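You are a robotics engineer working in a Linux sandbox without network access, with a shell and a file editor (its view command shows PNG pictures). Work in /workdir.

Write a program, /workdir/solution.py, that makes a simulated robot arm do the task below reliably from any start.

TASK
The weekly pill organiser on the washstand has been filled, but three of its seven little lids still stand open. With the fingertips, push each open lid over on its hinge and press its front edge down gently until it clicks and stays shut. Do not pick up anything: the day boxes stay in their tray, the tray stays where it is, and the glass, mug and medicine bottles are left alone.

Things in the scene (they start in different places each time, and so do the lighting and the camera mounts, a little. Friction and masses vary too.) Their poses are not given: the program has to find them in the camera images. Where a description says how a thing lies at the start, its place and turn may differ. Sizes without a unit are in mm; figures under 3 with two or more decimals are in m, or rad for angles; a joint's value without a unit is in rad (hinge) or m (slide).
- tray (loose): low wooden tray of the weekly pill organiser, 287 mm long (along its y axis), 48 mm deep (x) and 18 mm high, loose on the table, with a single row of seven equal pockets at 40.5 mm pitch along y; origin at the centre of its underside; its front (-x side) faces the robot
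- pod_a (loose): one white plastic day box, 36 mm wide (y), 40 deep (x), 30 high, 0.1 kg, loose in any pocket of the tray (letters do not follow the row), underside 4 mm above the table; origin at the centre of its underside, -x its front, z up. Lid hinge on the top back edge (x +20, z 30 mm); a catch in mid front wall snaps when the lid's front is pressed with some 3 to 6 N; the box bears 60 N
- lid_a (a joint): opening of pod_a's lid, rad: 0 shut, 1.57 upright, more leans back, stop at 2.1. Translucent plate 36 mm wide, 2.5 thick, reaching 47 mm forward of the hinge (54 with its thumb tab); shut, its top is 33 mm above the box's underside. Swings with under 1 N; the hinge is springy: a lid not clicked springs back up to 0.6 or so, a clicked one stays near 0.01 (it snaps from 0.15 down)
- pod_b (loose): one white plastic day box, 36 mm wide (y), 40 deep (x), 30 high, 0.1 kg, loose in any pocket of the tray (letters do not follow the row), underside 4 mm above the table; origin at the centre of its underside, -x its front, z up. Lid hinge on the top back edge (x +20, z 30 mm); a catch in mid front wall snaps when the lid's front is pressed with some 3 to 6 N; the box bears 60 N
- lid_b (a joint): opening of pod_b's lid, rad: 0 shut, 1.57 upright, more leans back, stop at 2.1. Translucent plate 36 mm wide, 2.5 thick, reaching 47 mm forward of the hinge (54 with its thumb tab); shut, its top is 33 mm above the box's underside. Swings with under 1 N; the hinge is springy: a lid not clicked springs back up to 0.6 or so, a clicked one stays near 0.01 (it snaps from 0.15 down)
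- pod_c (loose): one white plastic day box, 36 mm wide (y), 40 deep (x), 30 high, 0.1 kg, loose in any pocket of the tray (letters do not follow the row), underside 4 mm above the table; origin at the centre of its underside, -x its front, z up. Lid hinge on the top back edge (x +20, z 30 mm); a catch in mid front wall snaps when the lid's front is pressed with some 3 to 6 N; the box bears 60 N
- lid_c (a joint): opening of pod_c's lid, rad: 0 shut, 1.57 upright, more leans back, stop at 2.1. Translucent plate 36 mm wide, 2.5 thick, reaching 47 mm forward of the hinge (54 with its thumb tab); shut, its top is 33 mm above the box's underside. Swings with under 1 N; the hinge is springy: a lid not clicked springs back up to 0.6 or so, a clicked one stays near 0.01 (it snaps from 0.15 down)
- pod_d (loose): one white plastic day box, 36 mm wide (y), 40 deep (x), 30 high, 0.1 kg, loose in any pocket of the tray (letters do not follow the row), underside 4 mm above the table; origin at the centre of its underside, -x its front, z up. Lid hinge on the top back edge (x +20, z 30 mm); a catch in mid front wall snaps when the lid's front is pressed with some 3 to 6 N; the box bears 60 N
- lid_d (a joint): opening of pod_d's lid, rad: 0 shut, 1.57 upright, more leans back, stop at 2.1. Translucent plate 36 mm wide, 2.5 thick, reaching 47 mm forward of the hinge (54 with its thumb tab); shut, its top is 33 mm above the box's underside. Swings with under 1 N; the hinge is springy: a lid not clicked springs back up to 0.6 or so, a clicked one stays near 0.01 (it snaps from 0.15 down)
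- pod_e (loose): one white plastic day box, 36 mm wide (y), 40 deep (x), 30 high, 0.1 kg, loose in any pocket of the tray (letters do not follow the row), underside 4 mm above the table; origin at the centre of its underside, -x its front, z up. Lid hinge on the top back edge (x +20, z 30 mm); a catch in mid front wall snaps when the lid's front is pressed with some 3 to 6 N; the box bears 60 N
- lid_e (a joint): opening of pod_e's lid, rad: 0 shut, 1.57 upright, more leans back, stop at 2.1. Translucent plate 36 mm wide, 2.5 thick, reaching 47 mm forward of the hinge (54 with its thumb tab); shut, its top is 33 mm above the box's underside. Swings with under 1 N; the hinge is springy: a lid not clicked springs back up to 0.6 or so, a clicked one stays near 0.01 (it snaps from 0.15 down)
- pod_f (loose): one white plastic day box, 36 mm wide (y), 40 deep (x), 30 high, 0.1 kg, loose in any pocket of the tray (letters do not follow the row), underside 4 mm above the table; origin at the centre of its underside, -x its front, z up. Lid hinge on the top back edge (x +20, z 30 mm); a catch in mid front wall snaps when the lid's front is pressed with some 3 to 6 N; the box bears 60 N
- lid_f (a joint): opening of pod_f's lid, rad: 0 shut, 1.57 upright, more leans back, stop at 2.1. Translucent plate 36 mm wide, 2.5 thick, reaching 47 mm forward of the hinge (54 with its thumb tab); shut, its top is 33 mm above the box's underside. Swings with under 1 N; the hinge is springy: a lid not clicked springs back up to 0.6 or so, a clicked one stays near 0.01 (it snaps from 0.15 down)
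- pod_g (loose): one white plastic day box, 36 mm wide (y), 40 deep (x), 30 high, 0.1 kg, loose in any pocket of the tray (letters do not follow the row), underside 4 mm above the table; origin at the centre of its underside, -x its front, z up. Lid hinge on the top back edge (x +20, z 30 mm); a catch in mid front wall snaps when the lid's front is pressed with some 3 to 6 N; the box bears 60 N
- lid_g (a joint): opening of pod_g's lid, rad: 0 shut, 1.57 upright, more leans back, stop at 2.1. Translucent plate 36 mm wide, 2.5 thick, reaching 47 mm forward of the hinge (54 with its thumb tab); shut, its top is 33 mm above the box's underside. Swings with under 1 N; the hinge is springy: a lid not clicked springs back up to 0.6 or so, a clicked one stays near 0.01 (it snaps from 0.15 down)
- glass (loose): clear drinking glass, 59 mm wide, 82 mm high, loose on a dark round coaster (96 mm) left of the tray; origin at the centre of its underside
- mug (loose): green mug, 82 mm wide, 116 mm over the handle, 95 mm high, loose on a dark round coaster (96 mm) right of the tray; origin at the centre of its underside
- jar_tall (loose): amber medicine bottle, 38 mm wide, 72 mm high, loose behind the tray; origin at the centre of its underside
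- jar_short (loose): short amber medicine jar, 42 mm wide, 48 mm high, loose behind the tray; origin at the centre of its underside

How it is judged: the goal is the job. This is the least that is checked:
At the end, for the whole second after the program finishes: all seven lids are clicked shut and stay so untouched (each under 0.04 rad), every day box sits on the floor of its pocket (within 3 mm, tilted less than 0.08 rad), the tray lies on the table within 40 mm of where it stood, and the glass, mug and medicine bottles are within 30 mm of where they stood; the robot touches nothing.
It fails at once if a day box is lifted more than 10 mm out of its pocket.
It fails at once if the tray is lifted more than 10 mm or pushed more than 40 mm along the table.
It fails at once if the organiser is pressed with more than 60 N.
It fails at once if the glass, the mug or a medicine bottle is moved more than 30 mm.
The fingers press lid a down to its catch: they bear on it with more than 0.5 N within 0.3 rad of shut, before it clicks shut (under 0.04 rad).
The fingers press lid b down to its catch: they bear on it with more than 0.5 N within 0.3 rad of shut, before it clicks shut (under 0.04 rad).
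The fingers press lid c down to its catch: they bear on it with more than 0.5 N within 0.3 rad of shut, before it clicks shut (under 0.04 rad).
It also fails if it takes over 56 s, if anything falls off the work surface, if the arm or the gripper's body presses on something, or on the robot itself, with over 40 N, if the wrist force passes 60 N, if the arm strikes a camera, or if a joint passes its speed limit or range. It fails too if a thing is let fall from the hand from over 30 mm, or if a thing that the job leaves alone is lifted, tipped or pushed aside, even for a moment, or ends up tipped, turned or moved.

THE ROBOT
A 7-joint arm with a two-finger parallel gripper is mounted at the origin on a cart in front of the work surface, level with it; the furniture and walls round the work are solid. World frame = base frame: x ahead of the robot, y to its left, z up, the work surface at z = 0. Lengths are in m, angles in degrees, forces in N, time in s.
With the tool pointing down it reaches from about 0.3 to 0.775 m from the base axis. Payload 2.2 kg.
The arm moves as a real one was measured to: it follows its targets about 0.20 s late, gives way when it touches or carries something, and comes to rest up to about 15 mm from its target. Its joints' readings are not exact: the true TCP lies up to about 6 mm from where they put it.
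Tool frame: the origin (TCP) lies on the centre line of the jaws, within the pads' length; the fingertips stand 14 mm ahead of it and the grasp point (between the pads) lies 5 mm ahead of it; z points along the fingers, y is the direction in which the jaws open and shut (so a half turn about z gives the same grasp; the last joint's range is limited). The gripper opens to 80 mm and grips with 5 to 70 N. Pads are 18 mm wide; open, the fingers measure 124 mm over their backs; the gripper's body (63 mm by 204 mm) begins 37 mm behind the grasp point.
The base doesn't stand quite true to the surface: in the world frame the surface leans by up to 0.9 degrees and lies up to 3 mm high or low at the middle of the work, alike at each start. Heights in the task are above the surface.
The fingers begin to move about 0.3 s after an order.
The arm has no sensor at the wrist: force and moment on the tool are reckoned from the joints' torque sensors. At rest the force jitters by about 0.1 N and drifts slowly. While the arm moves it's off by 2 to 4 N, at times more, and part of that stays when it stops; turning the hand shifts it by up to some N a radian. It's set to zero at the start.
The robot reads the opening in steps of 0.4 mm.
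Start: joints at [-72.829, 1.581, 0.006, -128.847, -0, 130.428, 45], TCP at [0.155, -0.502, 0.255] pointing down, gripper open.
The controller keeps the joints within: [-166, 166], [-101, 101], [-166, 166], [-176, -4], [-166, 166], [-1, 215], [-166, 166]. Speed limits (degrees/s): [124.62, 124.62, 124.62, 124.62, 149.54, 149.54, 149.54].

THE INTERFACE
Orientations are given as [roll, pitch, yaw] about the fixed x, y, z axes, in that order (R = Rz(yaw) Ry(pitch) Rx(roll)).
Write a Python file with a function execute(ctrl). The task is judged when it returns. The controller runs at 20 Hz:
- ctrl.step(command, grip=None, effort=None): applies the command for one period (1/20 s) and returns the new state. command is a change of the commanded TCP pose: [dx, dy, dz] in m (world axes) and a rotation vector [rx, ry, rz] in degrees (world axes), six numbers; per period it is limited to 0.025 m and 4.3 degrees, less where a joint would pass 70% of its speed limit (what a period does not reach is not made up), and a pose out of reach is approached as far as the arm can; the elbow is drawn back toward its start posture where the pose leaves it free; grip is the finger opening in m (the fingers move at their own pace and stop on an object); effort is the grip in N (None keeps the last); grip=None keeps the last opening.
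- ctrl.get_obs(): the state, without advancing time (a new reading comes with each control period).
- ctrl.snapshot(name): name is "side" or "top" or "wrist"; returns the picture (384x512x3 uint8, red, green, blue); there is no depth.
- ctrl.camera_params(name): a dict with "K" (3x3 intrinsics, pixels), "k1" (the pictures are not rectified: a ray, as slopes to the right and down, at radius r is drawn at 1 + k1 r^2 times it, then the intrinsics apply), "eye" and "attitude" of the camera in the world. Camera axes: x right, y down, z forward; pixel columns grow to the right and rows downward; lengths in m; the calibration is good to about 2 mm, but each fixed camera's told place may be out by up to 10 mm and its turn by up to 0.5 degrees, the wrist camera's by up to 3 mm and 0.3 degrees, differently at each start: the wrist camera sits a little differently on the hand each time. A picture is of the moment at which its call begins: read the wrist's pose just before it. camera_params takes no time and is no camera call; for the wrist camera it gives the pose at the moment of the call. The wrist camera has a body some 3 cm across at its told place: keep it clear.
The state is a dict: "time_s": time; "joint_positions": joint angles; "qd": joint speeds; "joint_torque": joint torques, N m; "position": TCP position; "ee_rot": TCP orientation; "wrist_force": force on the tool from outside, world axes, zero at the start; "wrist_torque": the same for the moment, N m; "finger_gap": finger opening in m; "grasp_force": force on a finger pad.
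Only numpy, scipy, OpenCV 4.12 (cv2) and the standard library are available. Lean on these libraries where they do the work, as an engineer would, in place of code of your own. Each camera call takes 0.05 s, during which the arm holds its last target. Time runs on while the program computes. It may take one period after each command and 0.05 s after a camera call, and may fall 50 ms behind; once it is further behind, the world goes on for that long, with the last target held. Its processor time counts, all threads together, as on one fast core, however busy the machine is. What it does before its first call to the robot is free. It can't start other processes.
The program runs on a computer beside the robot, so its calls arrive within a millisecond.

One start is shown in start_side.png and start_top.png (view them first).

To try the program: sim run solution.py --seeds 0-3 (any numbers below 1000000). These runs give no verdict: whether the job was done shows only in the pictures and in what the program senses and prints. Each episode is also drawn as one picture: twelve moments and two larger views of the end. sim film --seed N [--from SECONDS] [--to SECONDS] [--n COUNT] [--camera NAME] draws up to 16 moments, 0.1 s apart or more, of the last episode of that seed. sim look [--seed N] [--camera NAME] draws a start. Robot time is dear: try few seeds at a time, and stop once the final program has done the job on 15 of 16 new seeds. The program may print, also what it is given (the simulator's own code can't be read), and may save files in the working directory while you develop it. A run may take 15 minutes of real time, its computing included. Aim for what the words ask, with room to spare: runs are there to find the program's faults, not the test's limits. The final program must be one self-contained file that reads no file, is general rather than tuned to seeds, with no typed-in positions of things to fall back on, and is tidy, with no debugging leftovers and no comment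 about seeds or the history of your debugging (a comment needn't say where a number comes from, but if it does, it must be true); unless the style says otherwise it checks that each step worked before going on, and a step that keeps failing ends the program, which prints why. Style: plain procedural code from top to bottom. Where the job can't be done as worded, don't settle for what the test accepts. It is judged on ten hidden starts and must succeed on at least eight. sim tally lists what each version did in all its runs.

View /workdir/start_side.png

View /workdir/start_top.png

```bash
cd /workdir; ls -la; sim --help; sim run --help; sim look --help; sim film --help; nproc; python3 -c "import cv2,scipy;print(cv2.__version__)"
```

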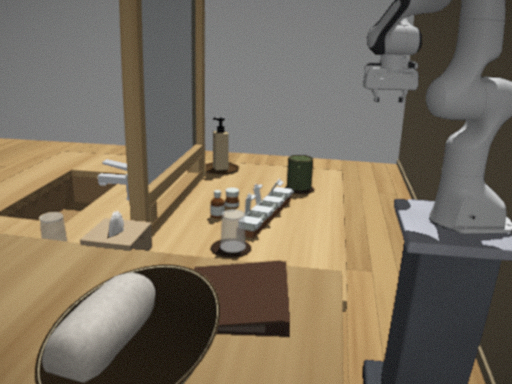

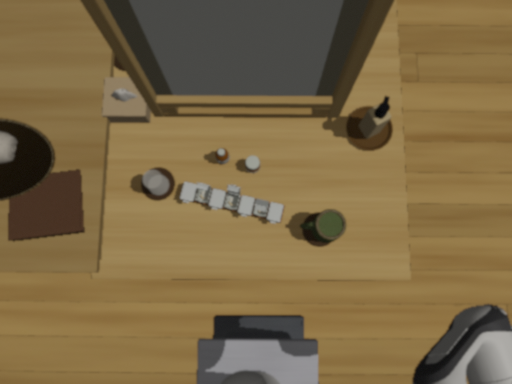

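```text
total 516
drwxr-xr-x  3 agent agent   4096 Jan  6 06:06 .
drwxr-xr-x 23 root  root    4096 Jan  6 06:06 ..
drwxr-xr-x  2 agent agent   4096 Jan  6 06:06 pics
-rw-r--r--  1 agent agent 330344 Jan  1  1970 start_side.png
-rw-r--r--  1 agent agent 182808 Jan  1  1970 start_top.png
usage: sim [-h] {run,look,film,tally} ...

positional arguments:
  {run,look,film,tally}

options:
  -h, --help            show this help message and exit
usage: sim run [-h] [--seeds SEEDS] [--film] program

positional arguments:
  program

options:
  -h, --help     show this help message and exit
  --seeds SEEDS
  --film
usage: sim look [-h] [--seed SEED] [--camera CAMERA]

options:
  -h, --help       show this help message and exit
  --seed SEED
  --camera CAMERA
usage: sim film [-h] [--seed SEED] [--from START] [--to STOP] [--n N]
                [--camera CAMERA]

options:
  -h, --help       show this help message and exit
  --seed SEED
  --from START
  --to STOP
  --n N
  --camera CAMERA
4
4.12.0
```

```bash
cd /workdir; for s in 0 1 2 3 4 5; do sim look --seed $s --camera top; done; sim look --seed 0 --camera wrist; sim look --seed 0; ls pics; sim tally
```

```text
picture: /workdir/pics/look_1.png
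picture: /workdir/pics/look_2.png
picture: /workdir/pics/look_3.png
picture: /workdir/pics/look_4.png
picture: /workdir/pics/look_5.png
picture: /workdir/pics/look_6.png
picture: /workdir/pics/look_7.png
picture: /workdir/pics/look_8.png
look_1.png
look_2.png
look_3.png
look_4.png
look_5.png
look_6.png
look_7.png
look_8.png
no runs yet
```

```bash
cd /workdir; python3 -c "
import cv2,numpy as np
I=[cv2.imread(f'pics/look_{i}.png') for i in range(1,9)]
print([i.shape for i in I])
cv2.imwrite('m.png',np.vstack([np.hstack(I[:3]),np.hstack(I[3:6])]))
"
```

View /workdir/m.png

View /workdir/pics/look_7.png

```text
[(384, 512, 3), (384, 512, 3), (384, 512, 3), (384, 512, 3), (384, 512, 3), (384, 512, 3), (384, 512, 3), (384, 512, 3)]
```

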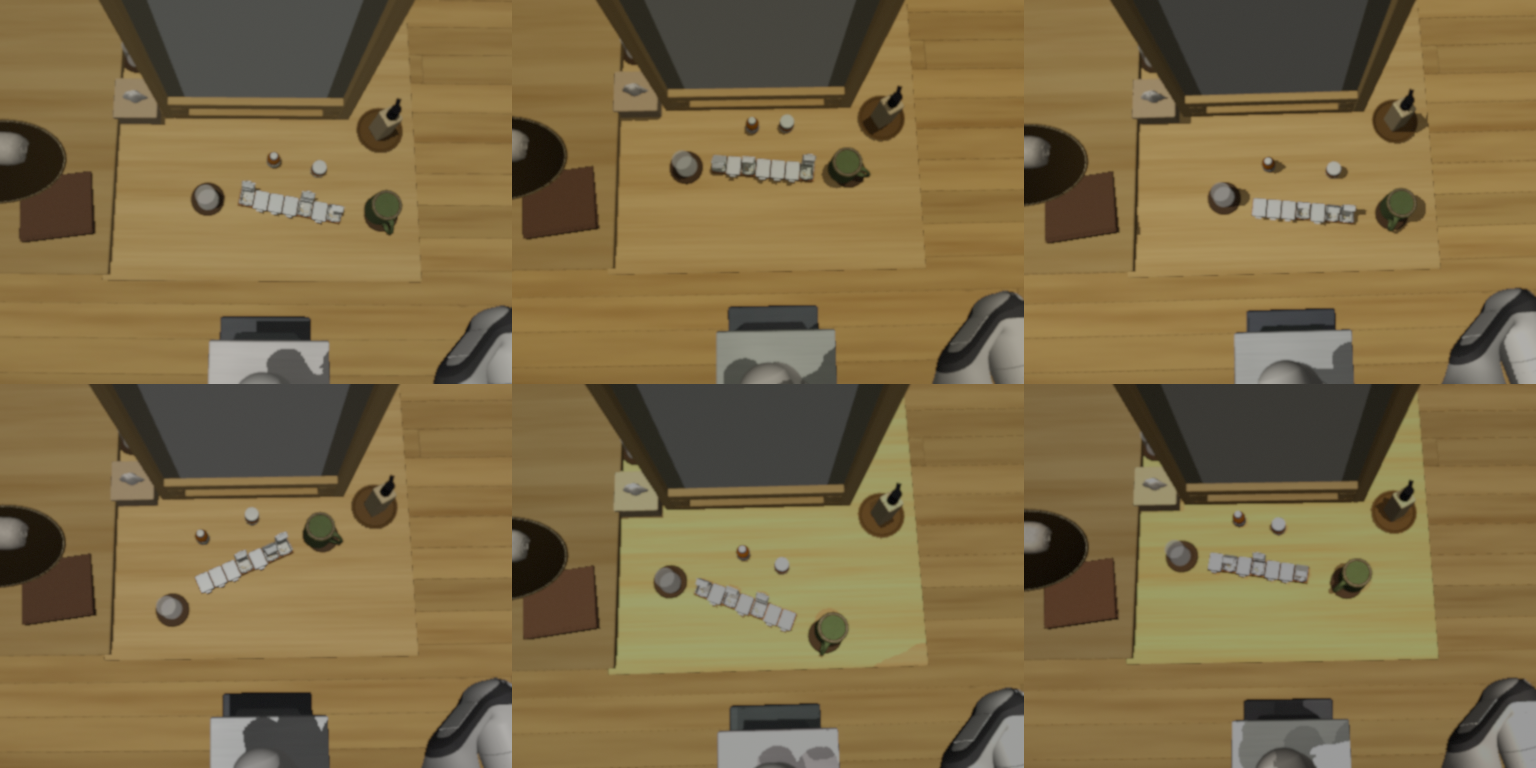

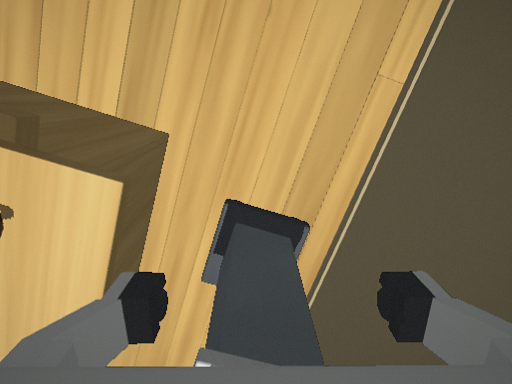

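```bash
cd /workdir; mkdir -p d; cat > p0.py <<'E'
import numpy as np, cv2, pickle, os, glob
def execute(ctrl):
    np.set_printoptions(precision=4,suppress=True)
    o=ctrl.get_obs(); print(o)
    D={'obs':o}
    for n in ('top','side','wrist'):
        c=ctrl.camera_params(n); print(n,c); D[n]=(c,ctrl.snapshot(n))
    pickle.dump(D,open('d/start%d.pkl'%len(glob.glob('d/start*')),'wb'))
E
sim run p0.py --seeds 0; ls d
```

```text
seed 0: ran (1.45 s)
  peaks (forces smoothed over 0.04 s; joint_speed as a share of its limit): {'wrist_N': 0.06, 'joint_speed': 0.0}
  printed:
    {'time_s': 0.0, 'joint_positions': array([ -72.8301,    1.7037,    0.0085, -128.8297,   -0.    ,  130.4119,
             45.0029]), 'qd': array([-0.1839, -0.0784, -0.1582, -0.0186,  0.0756,  0.2826,  0.0341]), 'joint_torque': array([ -0.3672, -29.4936,  -0.284 ,  21.0311,   0.4769,   2.3284,
             0.0244]), 'position': array([ 0.155 , -0.5015,  0.2538]), 'ee_rot': array([-179.9998,    0.1215,  -72.8245]), 'wrist_force': array([0., 0., 0.]), 'wrist_torque': array([-0.0024, -0.0015, -0.0036]), 'grasp_force': 0.0, 'finger_gap': 0.080568}
    top {'K': array([[486.3249,   0.    , 258.7627],
           [  0.    , 486.3249, 188.5723],
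           [  0.    ,   0.    ,   1.    ]]), 'k1': -0.023342406976369853, 'eye': array([0.2969, 0.028 , 1.3415]), 'attitude': array([-168.6037,    0.039 ,  -90.0154])}
    side {'K': array([[473.1028,   0.    , 254.0813],
           [  0.    , 473.1028, 192.2482],
           [  0.    ,   0.    ,   1.    ]]), 'k1': -0.14866109726703639, 'eye': array([0.3497, 1.2512, 0.4737]), 'attitude': array([-108.7194,    1.2789, -171.9122])}
    wrist {'K': array([[284.7819,   0.    , 253.7339],
           [  0.    , 284.7819, 191.2219],
           [  0.    ,   0.    ,   1.    ]]), 'k1': -0.002886083118267103, 'eye': array([ 0.1807, -0.5628,  0.3319]), 'attitude': array([ 161.9246,   -0.0837, -162.7503])}
1 run
start0.pkl
```

```bash
cd /workdir; cat > common.py <<'E'
import numpy as np, cv2
from scipy.spatial.transform import Rotation as Rot
def rot(e): return Rot.from_euler('xyz',e,degrees=True)
def project(cam,P):
    q=(np.asarray(P,float)-cam['eye'])@rot(cam['attitude']).as_matrix()
    s=q[...,:2]/q[...,2:]
    s=s*(1+cam['k1']*(s**2).sum(-1,keepdims=True))
    K=cam['K']; return s*[K[0,0],K[1,1]]+K[:2,2]
def ray(cam,uv):
    K=cam['K']; d=(np.asarray(uv,float)-K[:2,2])/[K[0,0],K[1,1]]; s=d.copy()
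    for _ in range(8): s=d/(1+cam['k1']*(s**2).sum(-1,keepdims=True))
    return np.concatenate([s,np.ones_like(s[...,:1])],-1)@rot(cam['attitude']).as_matrix().T
def unproject(cam,uv,z):
    r=ray(cam,uv); return cam['eye']+r*(z-cam['eye'][2])/r[...,2:]
def find_row(cam,img):
    xs=np.arange(0.32,0.80,0.002); ys=np.arange(-0.4,0.4,0.002)
    X,Y=np.meshgrid(xs,ys,indexing='ij')
    uv=project(cam,np.stack([X,Y,0*X+0.035],-1)).astype(np.float32)
    m=cv2.remap(img,uv[...,0],uv[...,1],cv2.INTER_LINEAR).astype(np.float32)
    w=np.clip((m.min(2)/(m.max(2)+1)-0.65)/0.2,0,1)*np.clip((m.max(2)-40)/40,0,1)
    best=(-1e9,)
    g=np.arange(-90,91)*0.002; A,B=np.meshgrid(g,g,indexing='ij')
    for yaw in np.radians(np.arange(-40,41,2)):
        u=A*np.cos(yaw)+B*np.sin(yaw); v=-A*np.sin(yaw)+B*np.cos(yaw)
        i=(abs(u)<0.023)&(abs(v)<0.141); o=(abs(u)<0.04)&(abs(v)<0.158)&~i
        k=(i/i.sum()-0.5*o/o.sum()).astype(np.float32)
        s=cv2.filter2D(w,-1,k,borderType=cv2.BORDER_CONSTANT)
        j=np.unravel_index(s.argmax(),s.shape)
        if s[j]>best[0]: best=(s[j],xs[j[0]],ys[j[1]],yaw)
    return best
E
cat > p1.py <<'E'
import pickle,glob
E
cat common.py >> p1.py; cat >> p1.py <<'E'
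def execute(ctrl):
    np.set_printoptions(precision=4,suppress=True)
    D={'shots':[]}
    for n in ('top','side'): D[n]=(ctrl.camera_params(n),ctrl.snapshot(n))
    s,x,y,yaw=find_row(*D['top']); print(s,x,y,np.degrees(yaw),ctrl.get_obs()['time_s']); D['row']=(x,y,yaw)
    o=ctrl.get_obs(); cmd={'p':o['position'].copy(),'e':o['ee_rot'].copy()}; cmd['e'][0]%=360
    def move(p,e,T,grip=None):
        p0,e0=cmd['p'],cmd['e']; n=int(T*20)
        for i in range(1,n+1):
            t=i/n; s=t*t*(3-2*t); pp=p0+(p-p0)*s; ee=e0+(np.array(e)-e0)*s
            ctrl.step(np.r_[pp-cmd['p'],(rot(ee)*rot(cmd['e']).inv()).as_rotvec(degrees=True)],grip=grip); cmd['p'],cmd['e']=pp,ee
        for i in range(12): o=ctrl.step(np.zeros(6))
        print(o['time_s'],'err',o['position']-p,o['ee_rot'],e,o['joint_positions'],o['wrist_force'])
        c=ctrl.camera_params('wrist'); D['shots'].append((o,c,ctrl.snapshot('wrist')))
    R=Rot.from_euler('z',yaw); W=lambda a,b,c:np.array([x,y,0])+R.apply([a,b,c]); yd=np.degrees(yaw)
    move(W(-0.11,0,0.17),[180,0,yd],3.5,0.0)
    move(W(-0.06,0,0.15),[180,0,yd+90],2)
    move(W(-0.03,0,0.16),[180,0,yd+160],2)
    D['side2']=(ctrl.camera_params('side'),ctrl.snapshot('side'))
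    pickle.dump(D,open('d/s%d.pkl'%len(glob.glob('d/s?.pkl')),'wb'))
E
sim run p1.py --seeds 0-1; python3 -c "
import pickle,cv2,numpy as np
cv2.imwrite('m.png',np.vstack([np.hstack([s[2] for s in pickle.load(open(f'd/s{i}.pkl','rb'))['shots']]) for i in range(2)])[...,::-1])"
```

View /workdir/m.png

```text
seed 0: ran (10.98 s, 0.08 s of it while the program computed)
  peaks (forces smoothed over 0.04 s; joint_speed as a share of its limit): {'wrist_N': 0.42, 'joint_speed': 0.44}
  printed:
    0.8550545 0.5140000000000002 -0.05799999999999972 -10.0 0.1833
    4.2833 err [-0.0059 -0.0009  0.0002] [-179.6054    0.584    -9.6015] [180, 0, np.float64(-10.0)] [ -22.1383   -7.7927   17.0461 -155.1087    4.991   147.0022   45.1497] [-10.6711  -2.7878  -0.9904]
    6.9333 err [-0.0055  0.0012  0.0007] [-179.322    -0.476    78.8194] [180, 0, np.float64(80.0)] [ -12.1374    2.8752    6.0961 -146.2591    0.4391  148.4847  -40.2451] [ -8.5801 -14.2774  -0.6144]
    9.5833 err [-0.0032  0.0013 -0.0008] [179.2678   0.2302 148.8392] [180, 0, np.float64(150.0)] [ -11.4011    5.7898    5.1274 -140.8267    0.094   147.1101 -110.2215] [  0.8555 -16.3165  -0.7423]
seed 1: ran (11.03 s, 0.13 s of it while the program computed)
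  peaks (forces smoothed over 0.04 s; joint_speed as a share of its limit): {'wrist_N': 0.49, 'joint_speed': 0.44}
  printed:
    0.8389833 0.5820000000000003 0.04200000000000037 -6.000000000000001 0.2333
    4.3333 err [-0.0056 -0.0019 -0.    ] [-179.6721    0.5498   -5.7884] [180, 0, np.float64(-6.000000000000001)] [ -13.8533    2.8063   19.9358 -142.6347   -0.9068  144.7989   57.5973] [ 1.706   9.0337 -1.5357]
    6.9833 err [-0.0053 -0.0008  0.0002] [-179.5557   -0.1389   83.0605] [180, 0, np.float64(84.0)] [  -7.1596   12.2251   12.1382 -133.3136   -4.0374  144.7988  -30.0315] [-5.1931 12.7406  0.5662]
    9.6333 err [-0.0035 -0.0009 -0.0009] [179.5615   0.309  153.1022] [180, 0, np.float64(154.0)] [  -5.7567   15.0747   10.2758 -127.4609   -4.0361  142.7274 -100.7391] [-9.855   6.7026  0.843 ]
seed 0 drawn, picture: /workdir/pics/film_3_0.png
seed 1 drawn, picture: /workdir/pics/film_3_1.png
2 run
```

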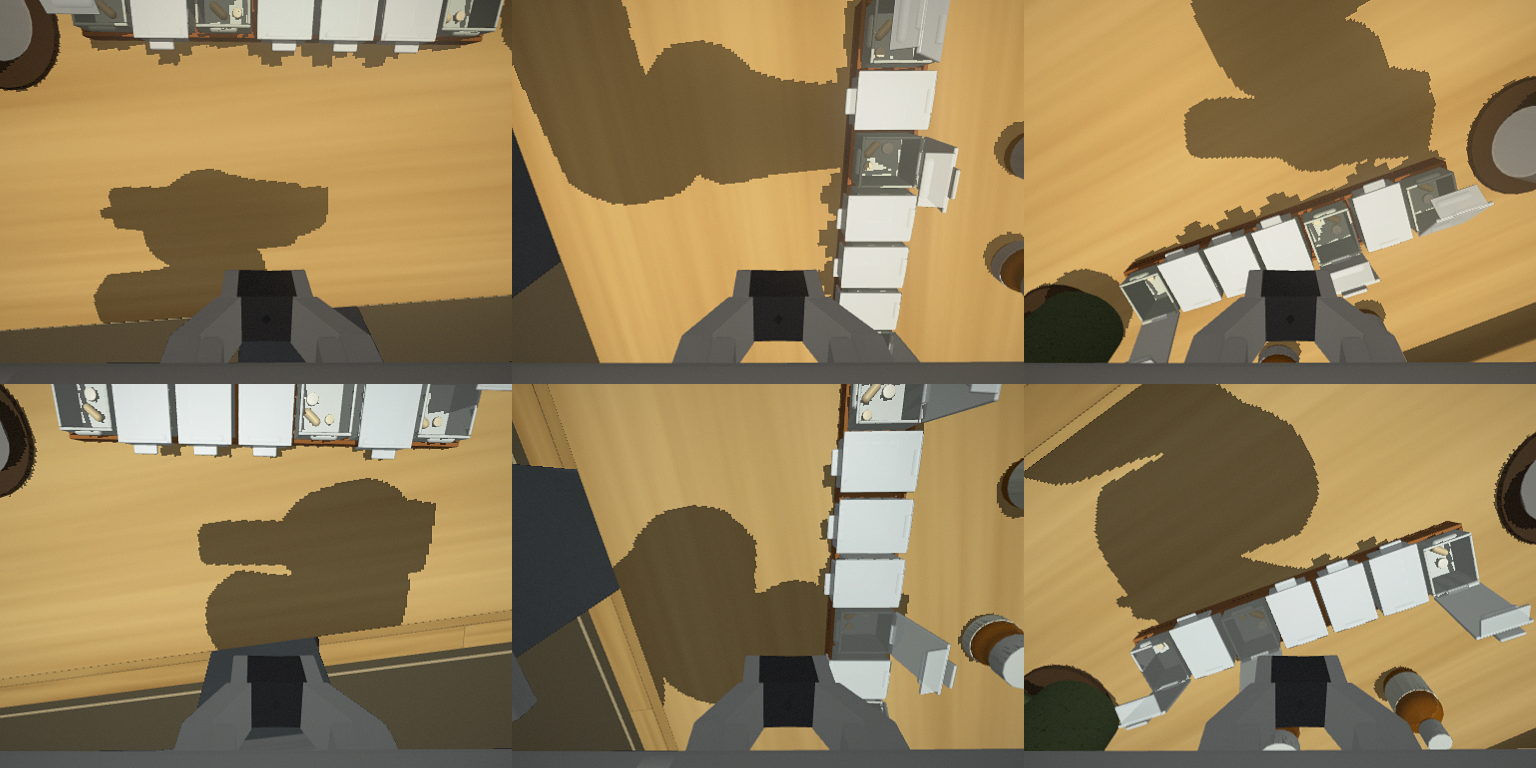

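```bash
cd /workdir; cat > v.py <<'E'
import pickle
from common import *
D=[pickle.load(open(f'd/s{i}.pkl','rb')) for i in range(2)]
a=D[0]['shots'][2][2][130:384,80:512]; b=D[1]['shots'][2][2][110:364,80:512]
cv2.imwrite('m.png',cv2.resize(np.vstack([a,b]),None,fx=3,fy=3,interpolation=cv2.INTER_CUBIC)[...,::-1])
a=np.hstack([D[1]['top'][1],D[1]['side2'][1]])
cv2.imwrite('m2.png',cv2.resize(a,None,fx=2,fy=2,interpolation=cv2.INTER_CUBIC)[...,::-1])
for d in D:
  for o,c,_ in d['shots']:
    R=rot(o['ee_rot']); print(R.inv().apply(c['eye']-o['position']),(R.inv()*rot(c['attitude'])).as_euler('xyz',degrees=True))
E
python3 v.py
```

View /workdir/m.png

View /workdir/m2.png

```text
[ 0.06600304 -0.00642579 -0.07830216] [-1.79571165e+01  8.39832096e-02  8.99230802e+01]
[ 0.06600241 -0.00640917 -0.0782944 ] [-1.79560401e+01  8.11970043e-02  8.99269276e+01]
[ 0.06599191 -0.00641972 -0.07831   ] [-1.79566112e+01  8.31264921e-02  8.99333069e+01]
[ 0.06601483 -0.00639863 -0.07830897] [-1.79531027e+01  8.33486177e-02  8.99276433e+01]
[ 0.06602977 -0.00638296 -0.07831535] [-1.79563959e+01  8.70409171e-02  8.99201498e+01]
[ 0.06599882 -0.00639743 -0.07829663] [-1.79559831e+01  8.39339857e-02  8.99291335e+01]
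```

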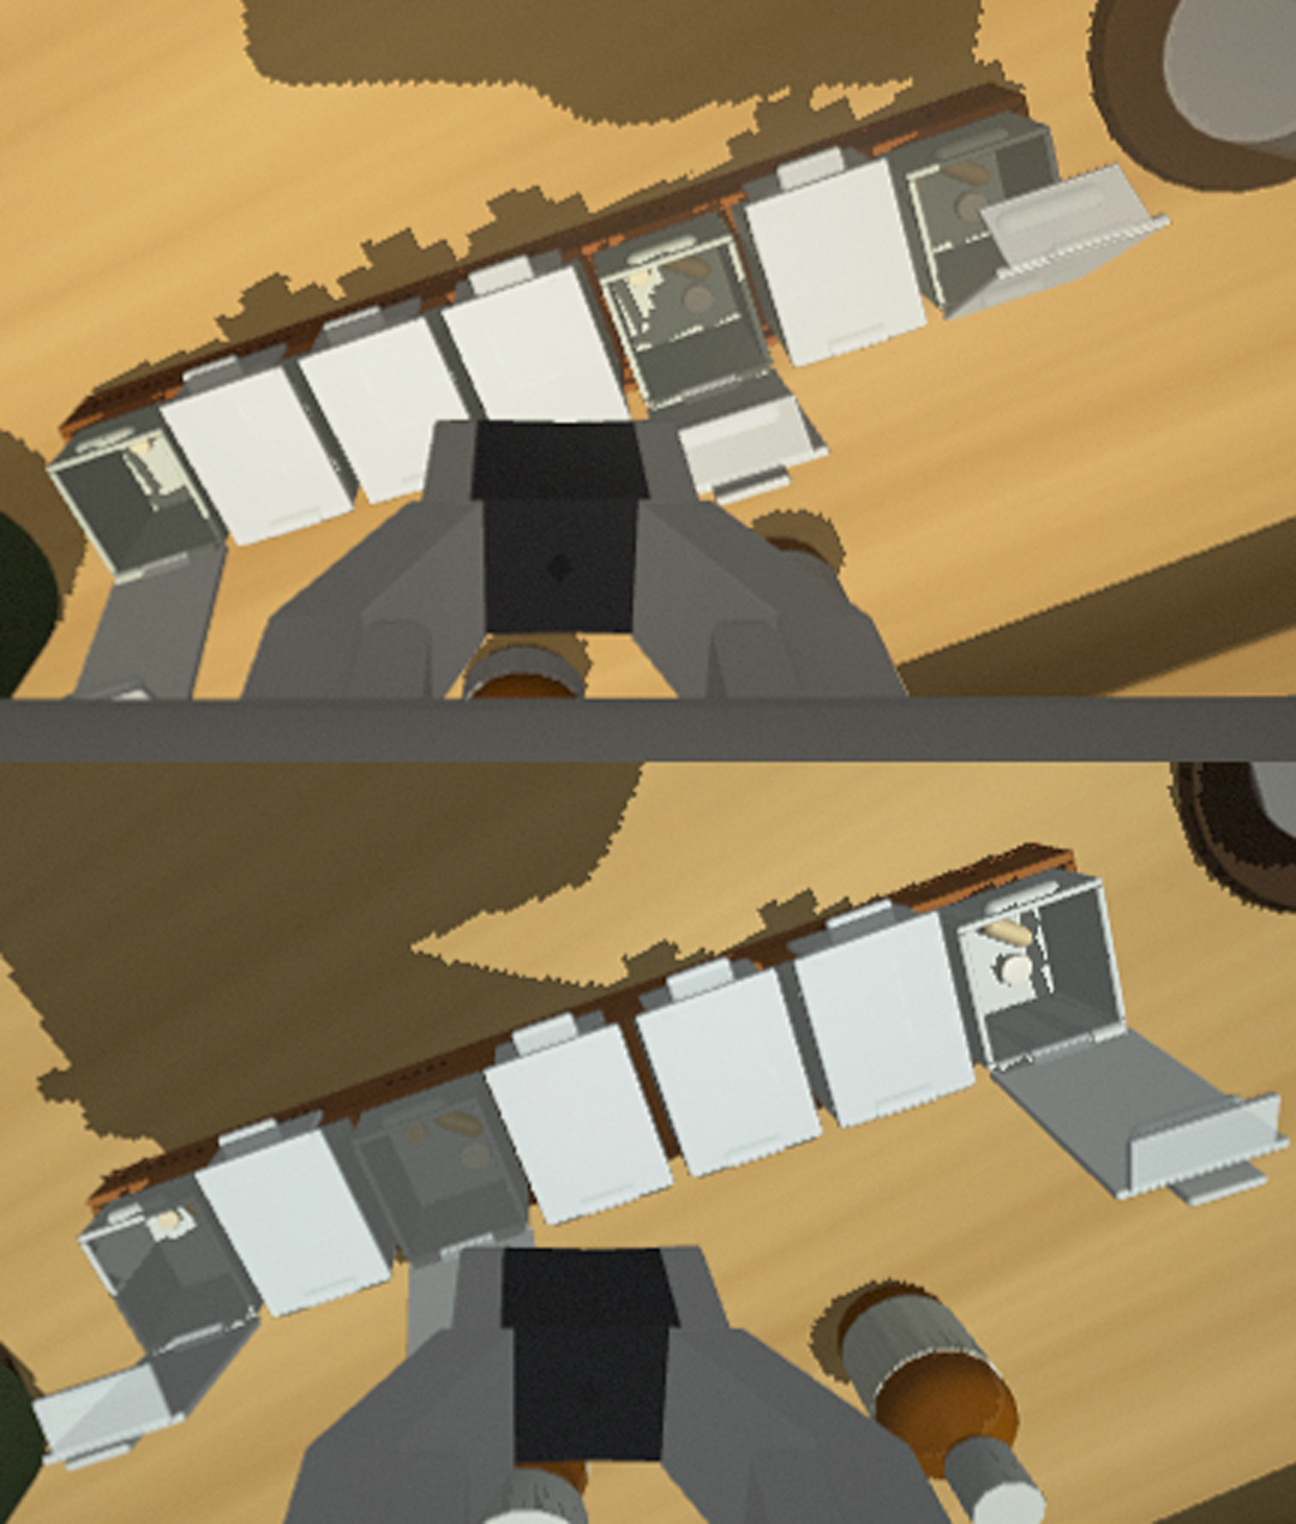

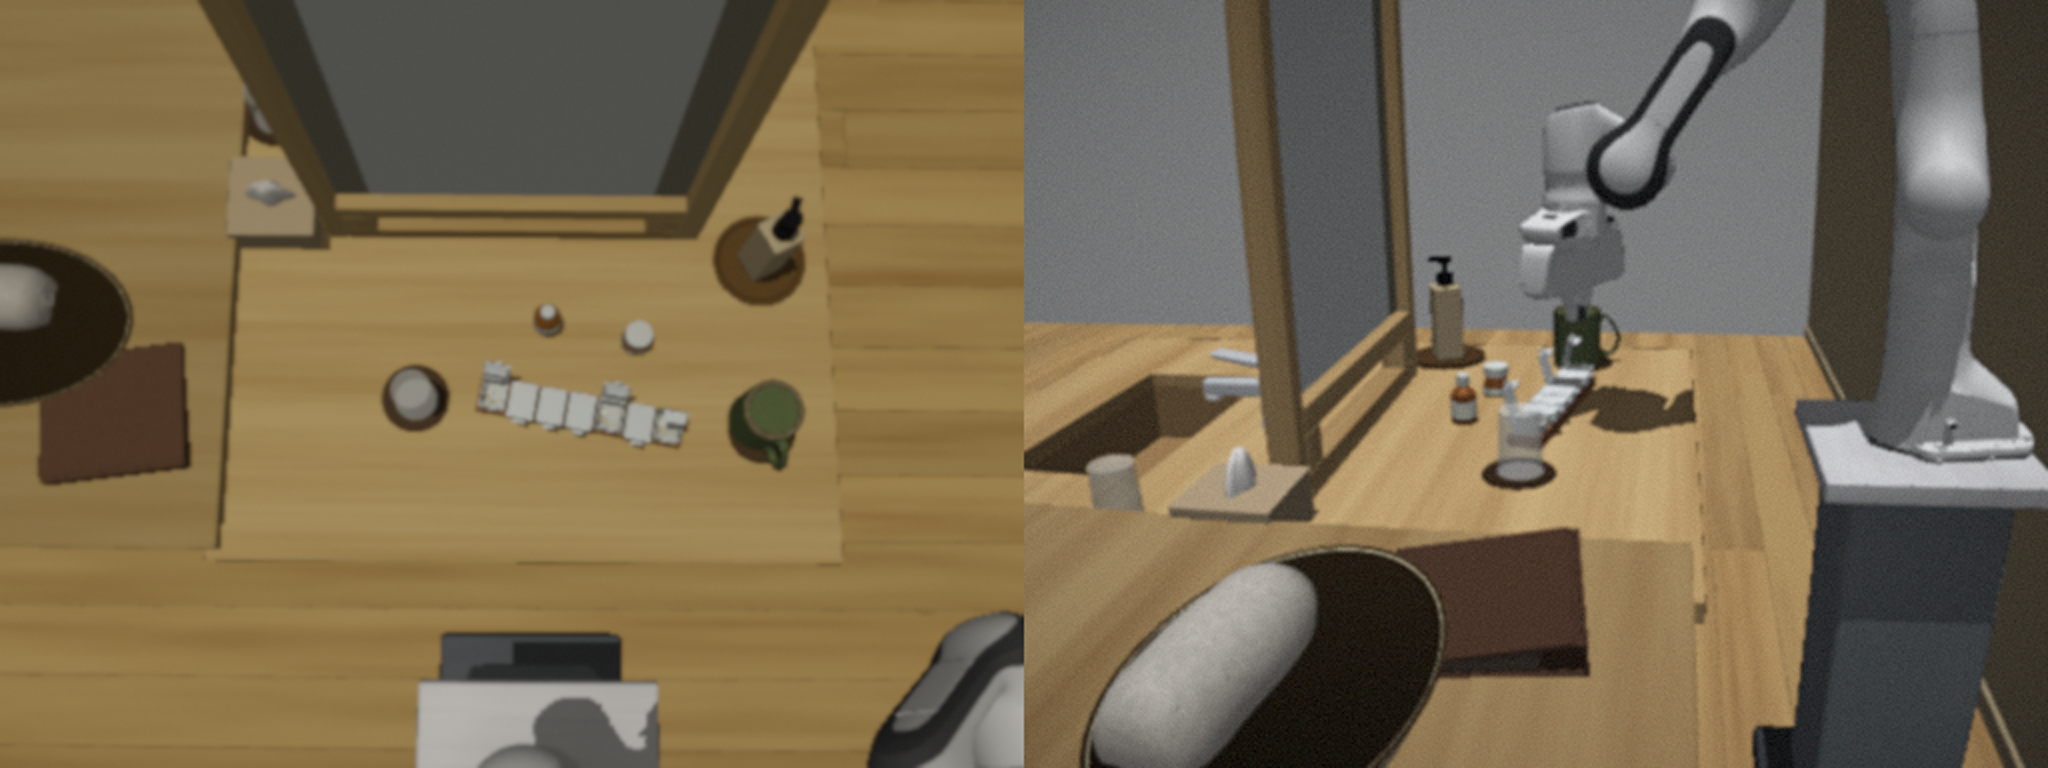

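```bash
cd /workdir; for s in $(seq 10 39); do sim look --seed $s --camera top; done > looks.txt; cat > v2.py <<'E'
import pickle
from common import *
D=[pickle.load(open(f'd/s{i}.pkl','rb')) for i in range(2)]
c=D[1]['top'][0]; print(c, D[0]['top'][0]); print(unproject(c,[[165,117],[348,118],[110,280],[420,281],[380,130]],0))
cam=D[1]['top'][0]
T=[]
for l in open('looks.txt'):
    im=cv2.imread(l.split()[-1]); s,x,y,yaw=find_row(cam,im); print(round(s,2),round(x,3),round(y,3),round(np.degrees(yaw)))
    T.append(cv2.resize(im[85:285,110:430],None,fx=1.25,fy=1.25))
cv2.imwrite('m.png',np.vstack([np.hstack(T[i:i+5]) for i in range(0,30,5)]))
E
python3 v2.py
```

View /workdir/m.png

```text
{'K': array([[486.32491294,   0.        , 258.76274458],
       [  0.        , 486.32491294, 188.57228101],
       [  0.        ,   0.        ,   1.        ]]), 'k1': -0.023342406976369853, 'eye': array([0.29688928, 0.02797845, 1.34146306]), 'attitude': array([-1.68603707e+02,  3.90129502e-02, -9.00153861e+01])} {'K': array([[486.32491294,   0.        , 258.76274458],
       [  0.        , 486.32491294, 188.57228101],
       [  0.        ,   0.        ,   1.        ]]), 'k1': -0.023342406976369853, 'eye': array([0.29180444, 0.01881876, 1.33372108]), 'attitude': array([-1.69988679e+02,  1.13244019e-01, -9.10838383e+01])}
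[[ 0.77945107  0.3010862   0.        ]
 [ 0.77610616 -0.23021055  0.        ]
 [ 0.31380203  0.43346268  0.        ]
 [ 0.31079773 -0.40942136  0.        ]
 [ 0.73974192 -0.32144039  0.        ]]
0.87 0.528 0.068 -8
0.89 0.504 0.108 -26
0.86 0.532 0.09 -22
0.88 0.598 0.05 -10
0.89 0.436 0.088 8
0.89 0.502 -0.044 -14
0.81 0.594 0.112 -12
0.78 0.584 -0.03 -14
0.86 0.52 0.09 6
0.84 0.526 0.14 -2
0.88 0.456 -0.056 -10
0.88 0.546 0.096 -4
0.89 0.53 0.04 2
0.89 0.546 -0.016 -40
0.84 0.554 -0.044 -14
0.87 0.554 0.042 4
0.86 0.568 -0.082 -20
0.88 0.6 -0.008 -24
0.86 0.468 0.008 -8
0.87 0.538 -0.05 -30
0.88 0.502 -0.042 0
0.88 0.48 -0.078 12
0.87 0.566 0.144 -18
0.84 0.544 0.0 -12
0.84 0.538 -0.006 -6
0.87 0.58 -0.054 -12
0.83 0.49 -0.08 -16
0.87 0.528 0.112 18
0.85 0.532 -0.018 -20
0.88 0.498 0.064 14
```

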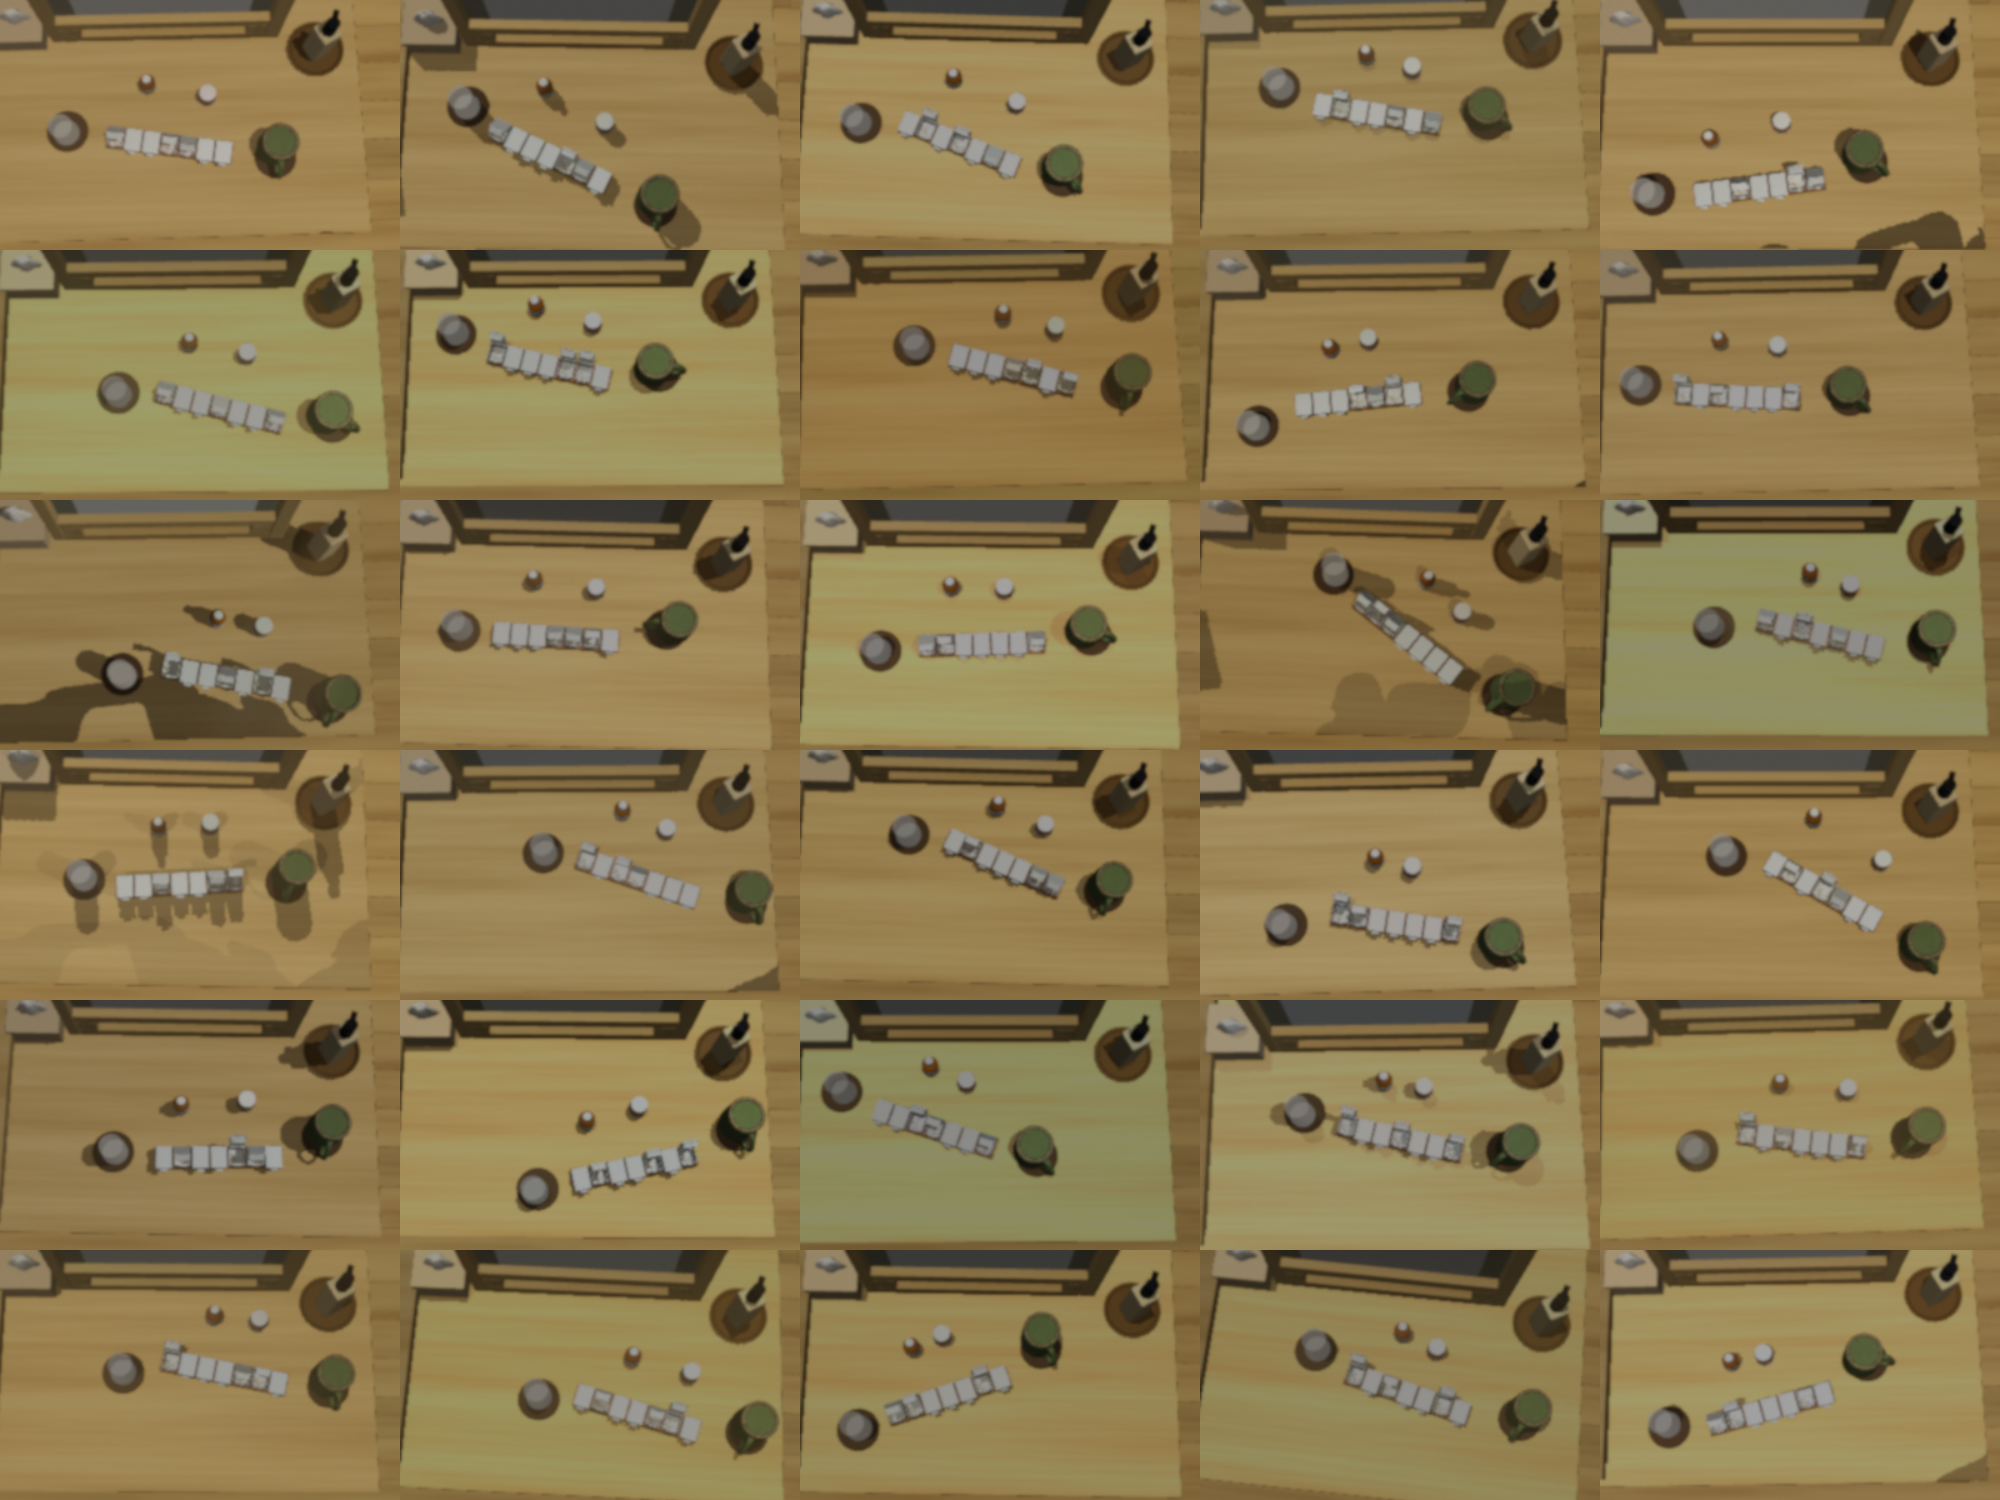

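```bash
cd /workdir; cat > percep.py <<'E'
from common import *
from scipy.optimize import minimize
from scipy.ndimage import map_coordinates
PITCH=0.0405; POCKETS=(np.arange(7)-3)*PITCH
def to_world(row,P):
    return row[:3]+np.asarray(P)@Rot.from_euler('z',row[3]).as_matrix().T
def whiteness(img):
    m=img.astype(np.float32)
    return np.clip((m.min(2)/(m.max(2)+1)-0.65)/0.15,0,1)*np.clip((m.max(2)-25)/25,0,1)
def search(cam,img,centre,half,yaws,step=0.002):
    xs=centre[0]+np.arange(-half[0],half[0],step); ys=centre[1]+np.arange(-half[1],half[1],step)
    X,Y=np.meshgrid(xs,ys,indexing='ij')
    uv=project(cam,np.stack([X,Y,0*X+0.035],-1)).astype(np.float32)
    w=cv2.remap(whiteness(img),uv[...,0],uv[...,1],cv2.INTER_LINEAR)
    best=(-1e9,)
    g=np.arange(-85,86)*step; A,B=np.meshgrid(g,g,indexing='ij')
    for yaw in yaws:
        u=A*np.cos(yaw)+B*np.sin(yaw); v=-A*np.sin(yaw)+B*np.cos(yaw)
        i=(abs(u+0.003)<0.023)&(abs(v)<0.141); o=(abs(u+0.003)<0.04)&(abs(v)<0.158)&~i
        k=(i/i.sum()-0.5*o/o.sum()).astype(np.float32)
        s=cv2.filter2D(w,-1,k,borderType=cv2.BORDER_CONSTANT)
        j=np.unravel_index(s.argmax(),s.shape)
        if s[j]>best[0]: best=(s[j],np.array([xs[j[0]],ys[j[1]],0,yaw]))
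    return best
def rectify(cam,img,row,z=0.037,res=0.00033):
    xs=np.arange(0.07,-0.06,-res); ys=np.arange(0.19,-0.19,-res)
    X,Y=np.meshgrid(xs,ys,indexing='ij')
    uv=project(cam,to_world(row,np.stack([X,Y,0*X+z],-1))).astype(np.float32)
    return cv2.remap(img,uv[...,0],uv[...,1],cv2.INTER_CUBIC)
E
cat > p2.py <<'E'
import pickle,glob
E
cat common.py >> p2.py; tail -n +2 percep.py >> p2.py; cat >> p2.py <<'E'
def execute(ctrl):
    np.set_printoptions(precision=4,suppress=True)
    D={'shots':[]}
    D['top']=(ctrl.camera_params('top'),ctrl.snapshot('top'))
    s,row=search(*D['top'],(0.55,0),(0.25,0.4),np.radians(np.arange(-50,51,2))); print(s,row); D['row']=row
    o=ctrl.get_obs(); cmd={'p':o['position'].copy(),'e':o['ee_rot'].copy()}; cmd['e'][0]%=360
    def move(p,e,T,grip=None):
        p0,e0=cmd['p'],cmd['e']; n=int(T*20)
        for i in range(1,n+1):
            t=i/n; s=t*t*(3-2*t); pp=p0+(p-p0)*s; ee=e0+(np.array(e)-e0)*s
            ctrl.step(np.r_[pp-cmd['p'],(rot(ee)*rot(cmd['e']).inv()).as_rotvec(degrees=True)],grip=grip); cmd['p'],cmd['e']=pp,ee
        for i in range(10): o=ctrl.step(np.zeros(6))
        print(o['time_s'],'err',o['position']-p,o['ee_rot'],e,o['joint_positions'],o['wrist_force'])
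        c=ctrl.camera_params('wrist'); D['shots'].append((o,c,ctrl.snapshot('wrist')))
    p=to_world(row,[0.026,0,0.19]); yaw=min(180+np.degrees(row[3]),200+np.degrees(np.arctan2(p[1],p[0])))
    move(p,[180,0,yaw],4.8,0.0)
    pickle.dump(D,open('d/a%02d.pkl'%len(glob.glob('d/a??.pkl')),'wb'))
E
sim run p2.py --seeds 20,23,25,37 | grep -v drawn; cat > v3.py <<'E'
import pickle,glob
from percep import *
T=[];U=[]
for f in sorted(glob.glob('d/a??.pkl')):
    D=pickle.load(open(f,'rb')); o,c,im=D['shots'][0]
    s,row=search(c,im,D['row'][:2],(0.2,0.2),D['row'][3]+np.radians(np.arange(-5,6,1))); print(s,row,D['row'])
    T.append(np.hstack([rectify(c,im,row)[:384],im]))
cv2.imwrite('m.png',np.vstack(T)[...,::-1])
E
python3 v3.py
```

View /workdir/m.png

```text
seed 20: ran (6.81 s, 0.11 s of it while the program computed)
  peaks (forces smoothed over 0.04 s; joint_speed as a share of its limit): {'wrist_N': 0.22, 'joint_speed': 0.37}
  printed:
    0.8706115 [ 0.438  -0.094   0.     -0.1745]
    5.4583 err [-0.0058  0.0019  0.    ] [179.5771  -0.8252 168.8495] [180, 0, np.float64(170.0)] [ -20.8203   -0.1176    8.8189 -142.2092    0.6849  141.2597 -136.3854] [ 7.4676 -8.6413  1.4733]
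seed 23: ran (6.82 s, 0.12 s of it while the program computed)
  peaks (forces smoothed over 0.04 s; joint_speed as a share of its limit): {'wrist_N': 0.27, 'joint_speed': 0.3}
  printed:
    0.9042749 [ 0.528  -0.06    0.     -0.6632]
    5.4667 err [-0.0036  0.0008 -0.0013] [179.4885   0.0795 140.9947] [180, 0, np.float64(142.0)] [ -20.8914   11.8571   13.035  -126.8117   -3.419   138.6519 -101.5666] [-12.6092  -5.3977   0.6094]
seed 25: ran (6.83 s, 0.13 s of it while the program computed)
  peaks (forces smoothed over 0.04 s; joint_speed as a share of its limit): {'wrist_N': 0.29, 'joint_speed': 0.36}
  printed:
    0.87722474 [0.526  0.016  0.     0.1047]
    5.4833 err [-0.0036  0.0001 -0.0016] [ 179.6433    0.46   -175.0324] [180, 0, np.float64(186.0)] [ -10.9925   11.6414   12.9512 -127.1938   -3.3649  138.9371 -135.7481] [-2.6421  2.7035  1.4536]
seed 37: ran (6.85 s, 0.15 s of it while the program computed)
  peaks (forces smoothed over 0.04 s; joint_speed as a share of its limit): {'wrist_N': 0.32, 'joint_speed': 0.36}
  printed:
    0.88026345 [0.532  0.11   0.     0.3491]
    5.5 err [-0.0036 -0.0008 -0.0017] [ 179.7201    0.4618 -161.0029] [180, 0, np.float64(200.0)] [  -1.0873   14.1367   13.26   -123.6488   -4.2805  137.7671 -139.0641] [ 6.2325  2.0529 -1.0878]
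4 run
0.828359 [0.532      0.104      0.         0.33161256] [0.532      0.11       0.         0.34906585]
0.83722514 [ 0.444      -0.09        0.         -0.20943951] [ 0.438      -0.094       0.         -0.17453293]
0.8874999 [ 0.534     -0.056      0.        -0.6981317] [ 0.528      -0.06        0.         -0.66322512]
0.88227177 [0.542      0.014      0.         0.06981317] [0.526      0.016      0.         0.10471976]
```

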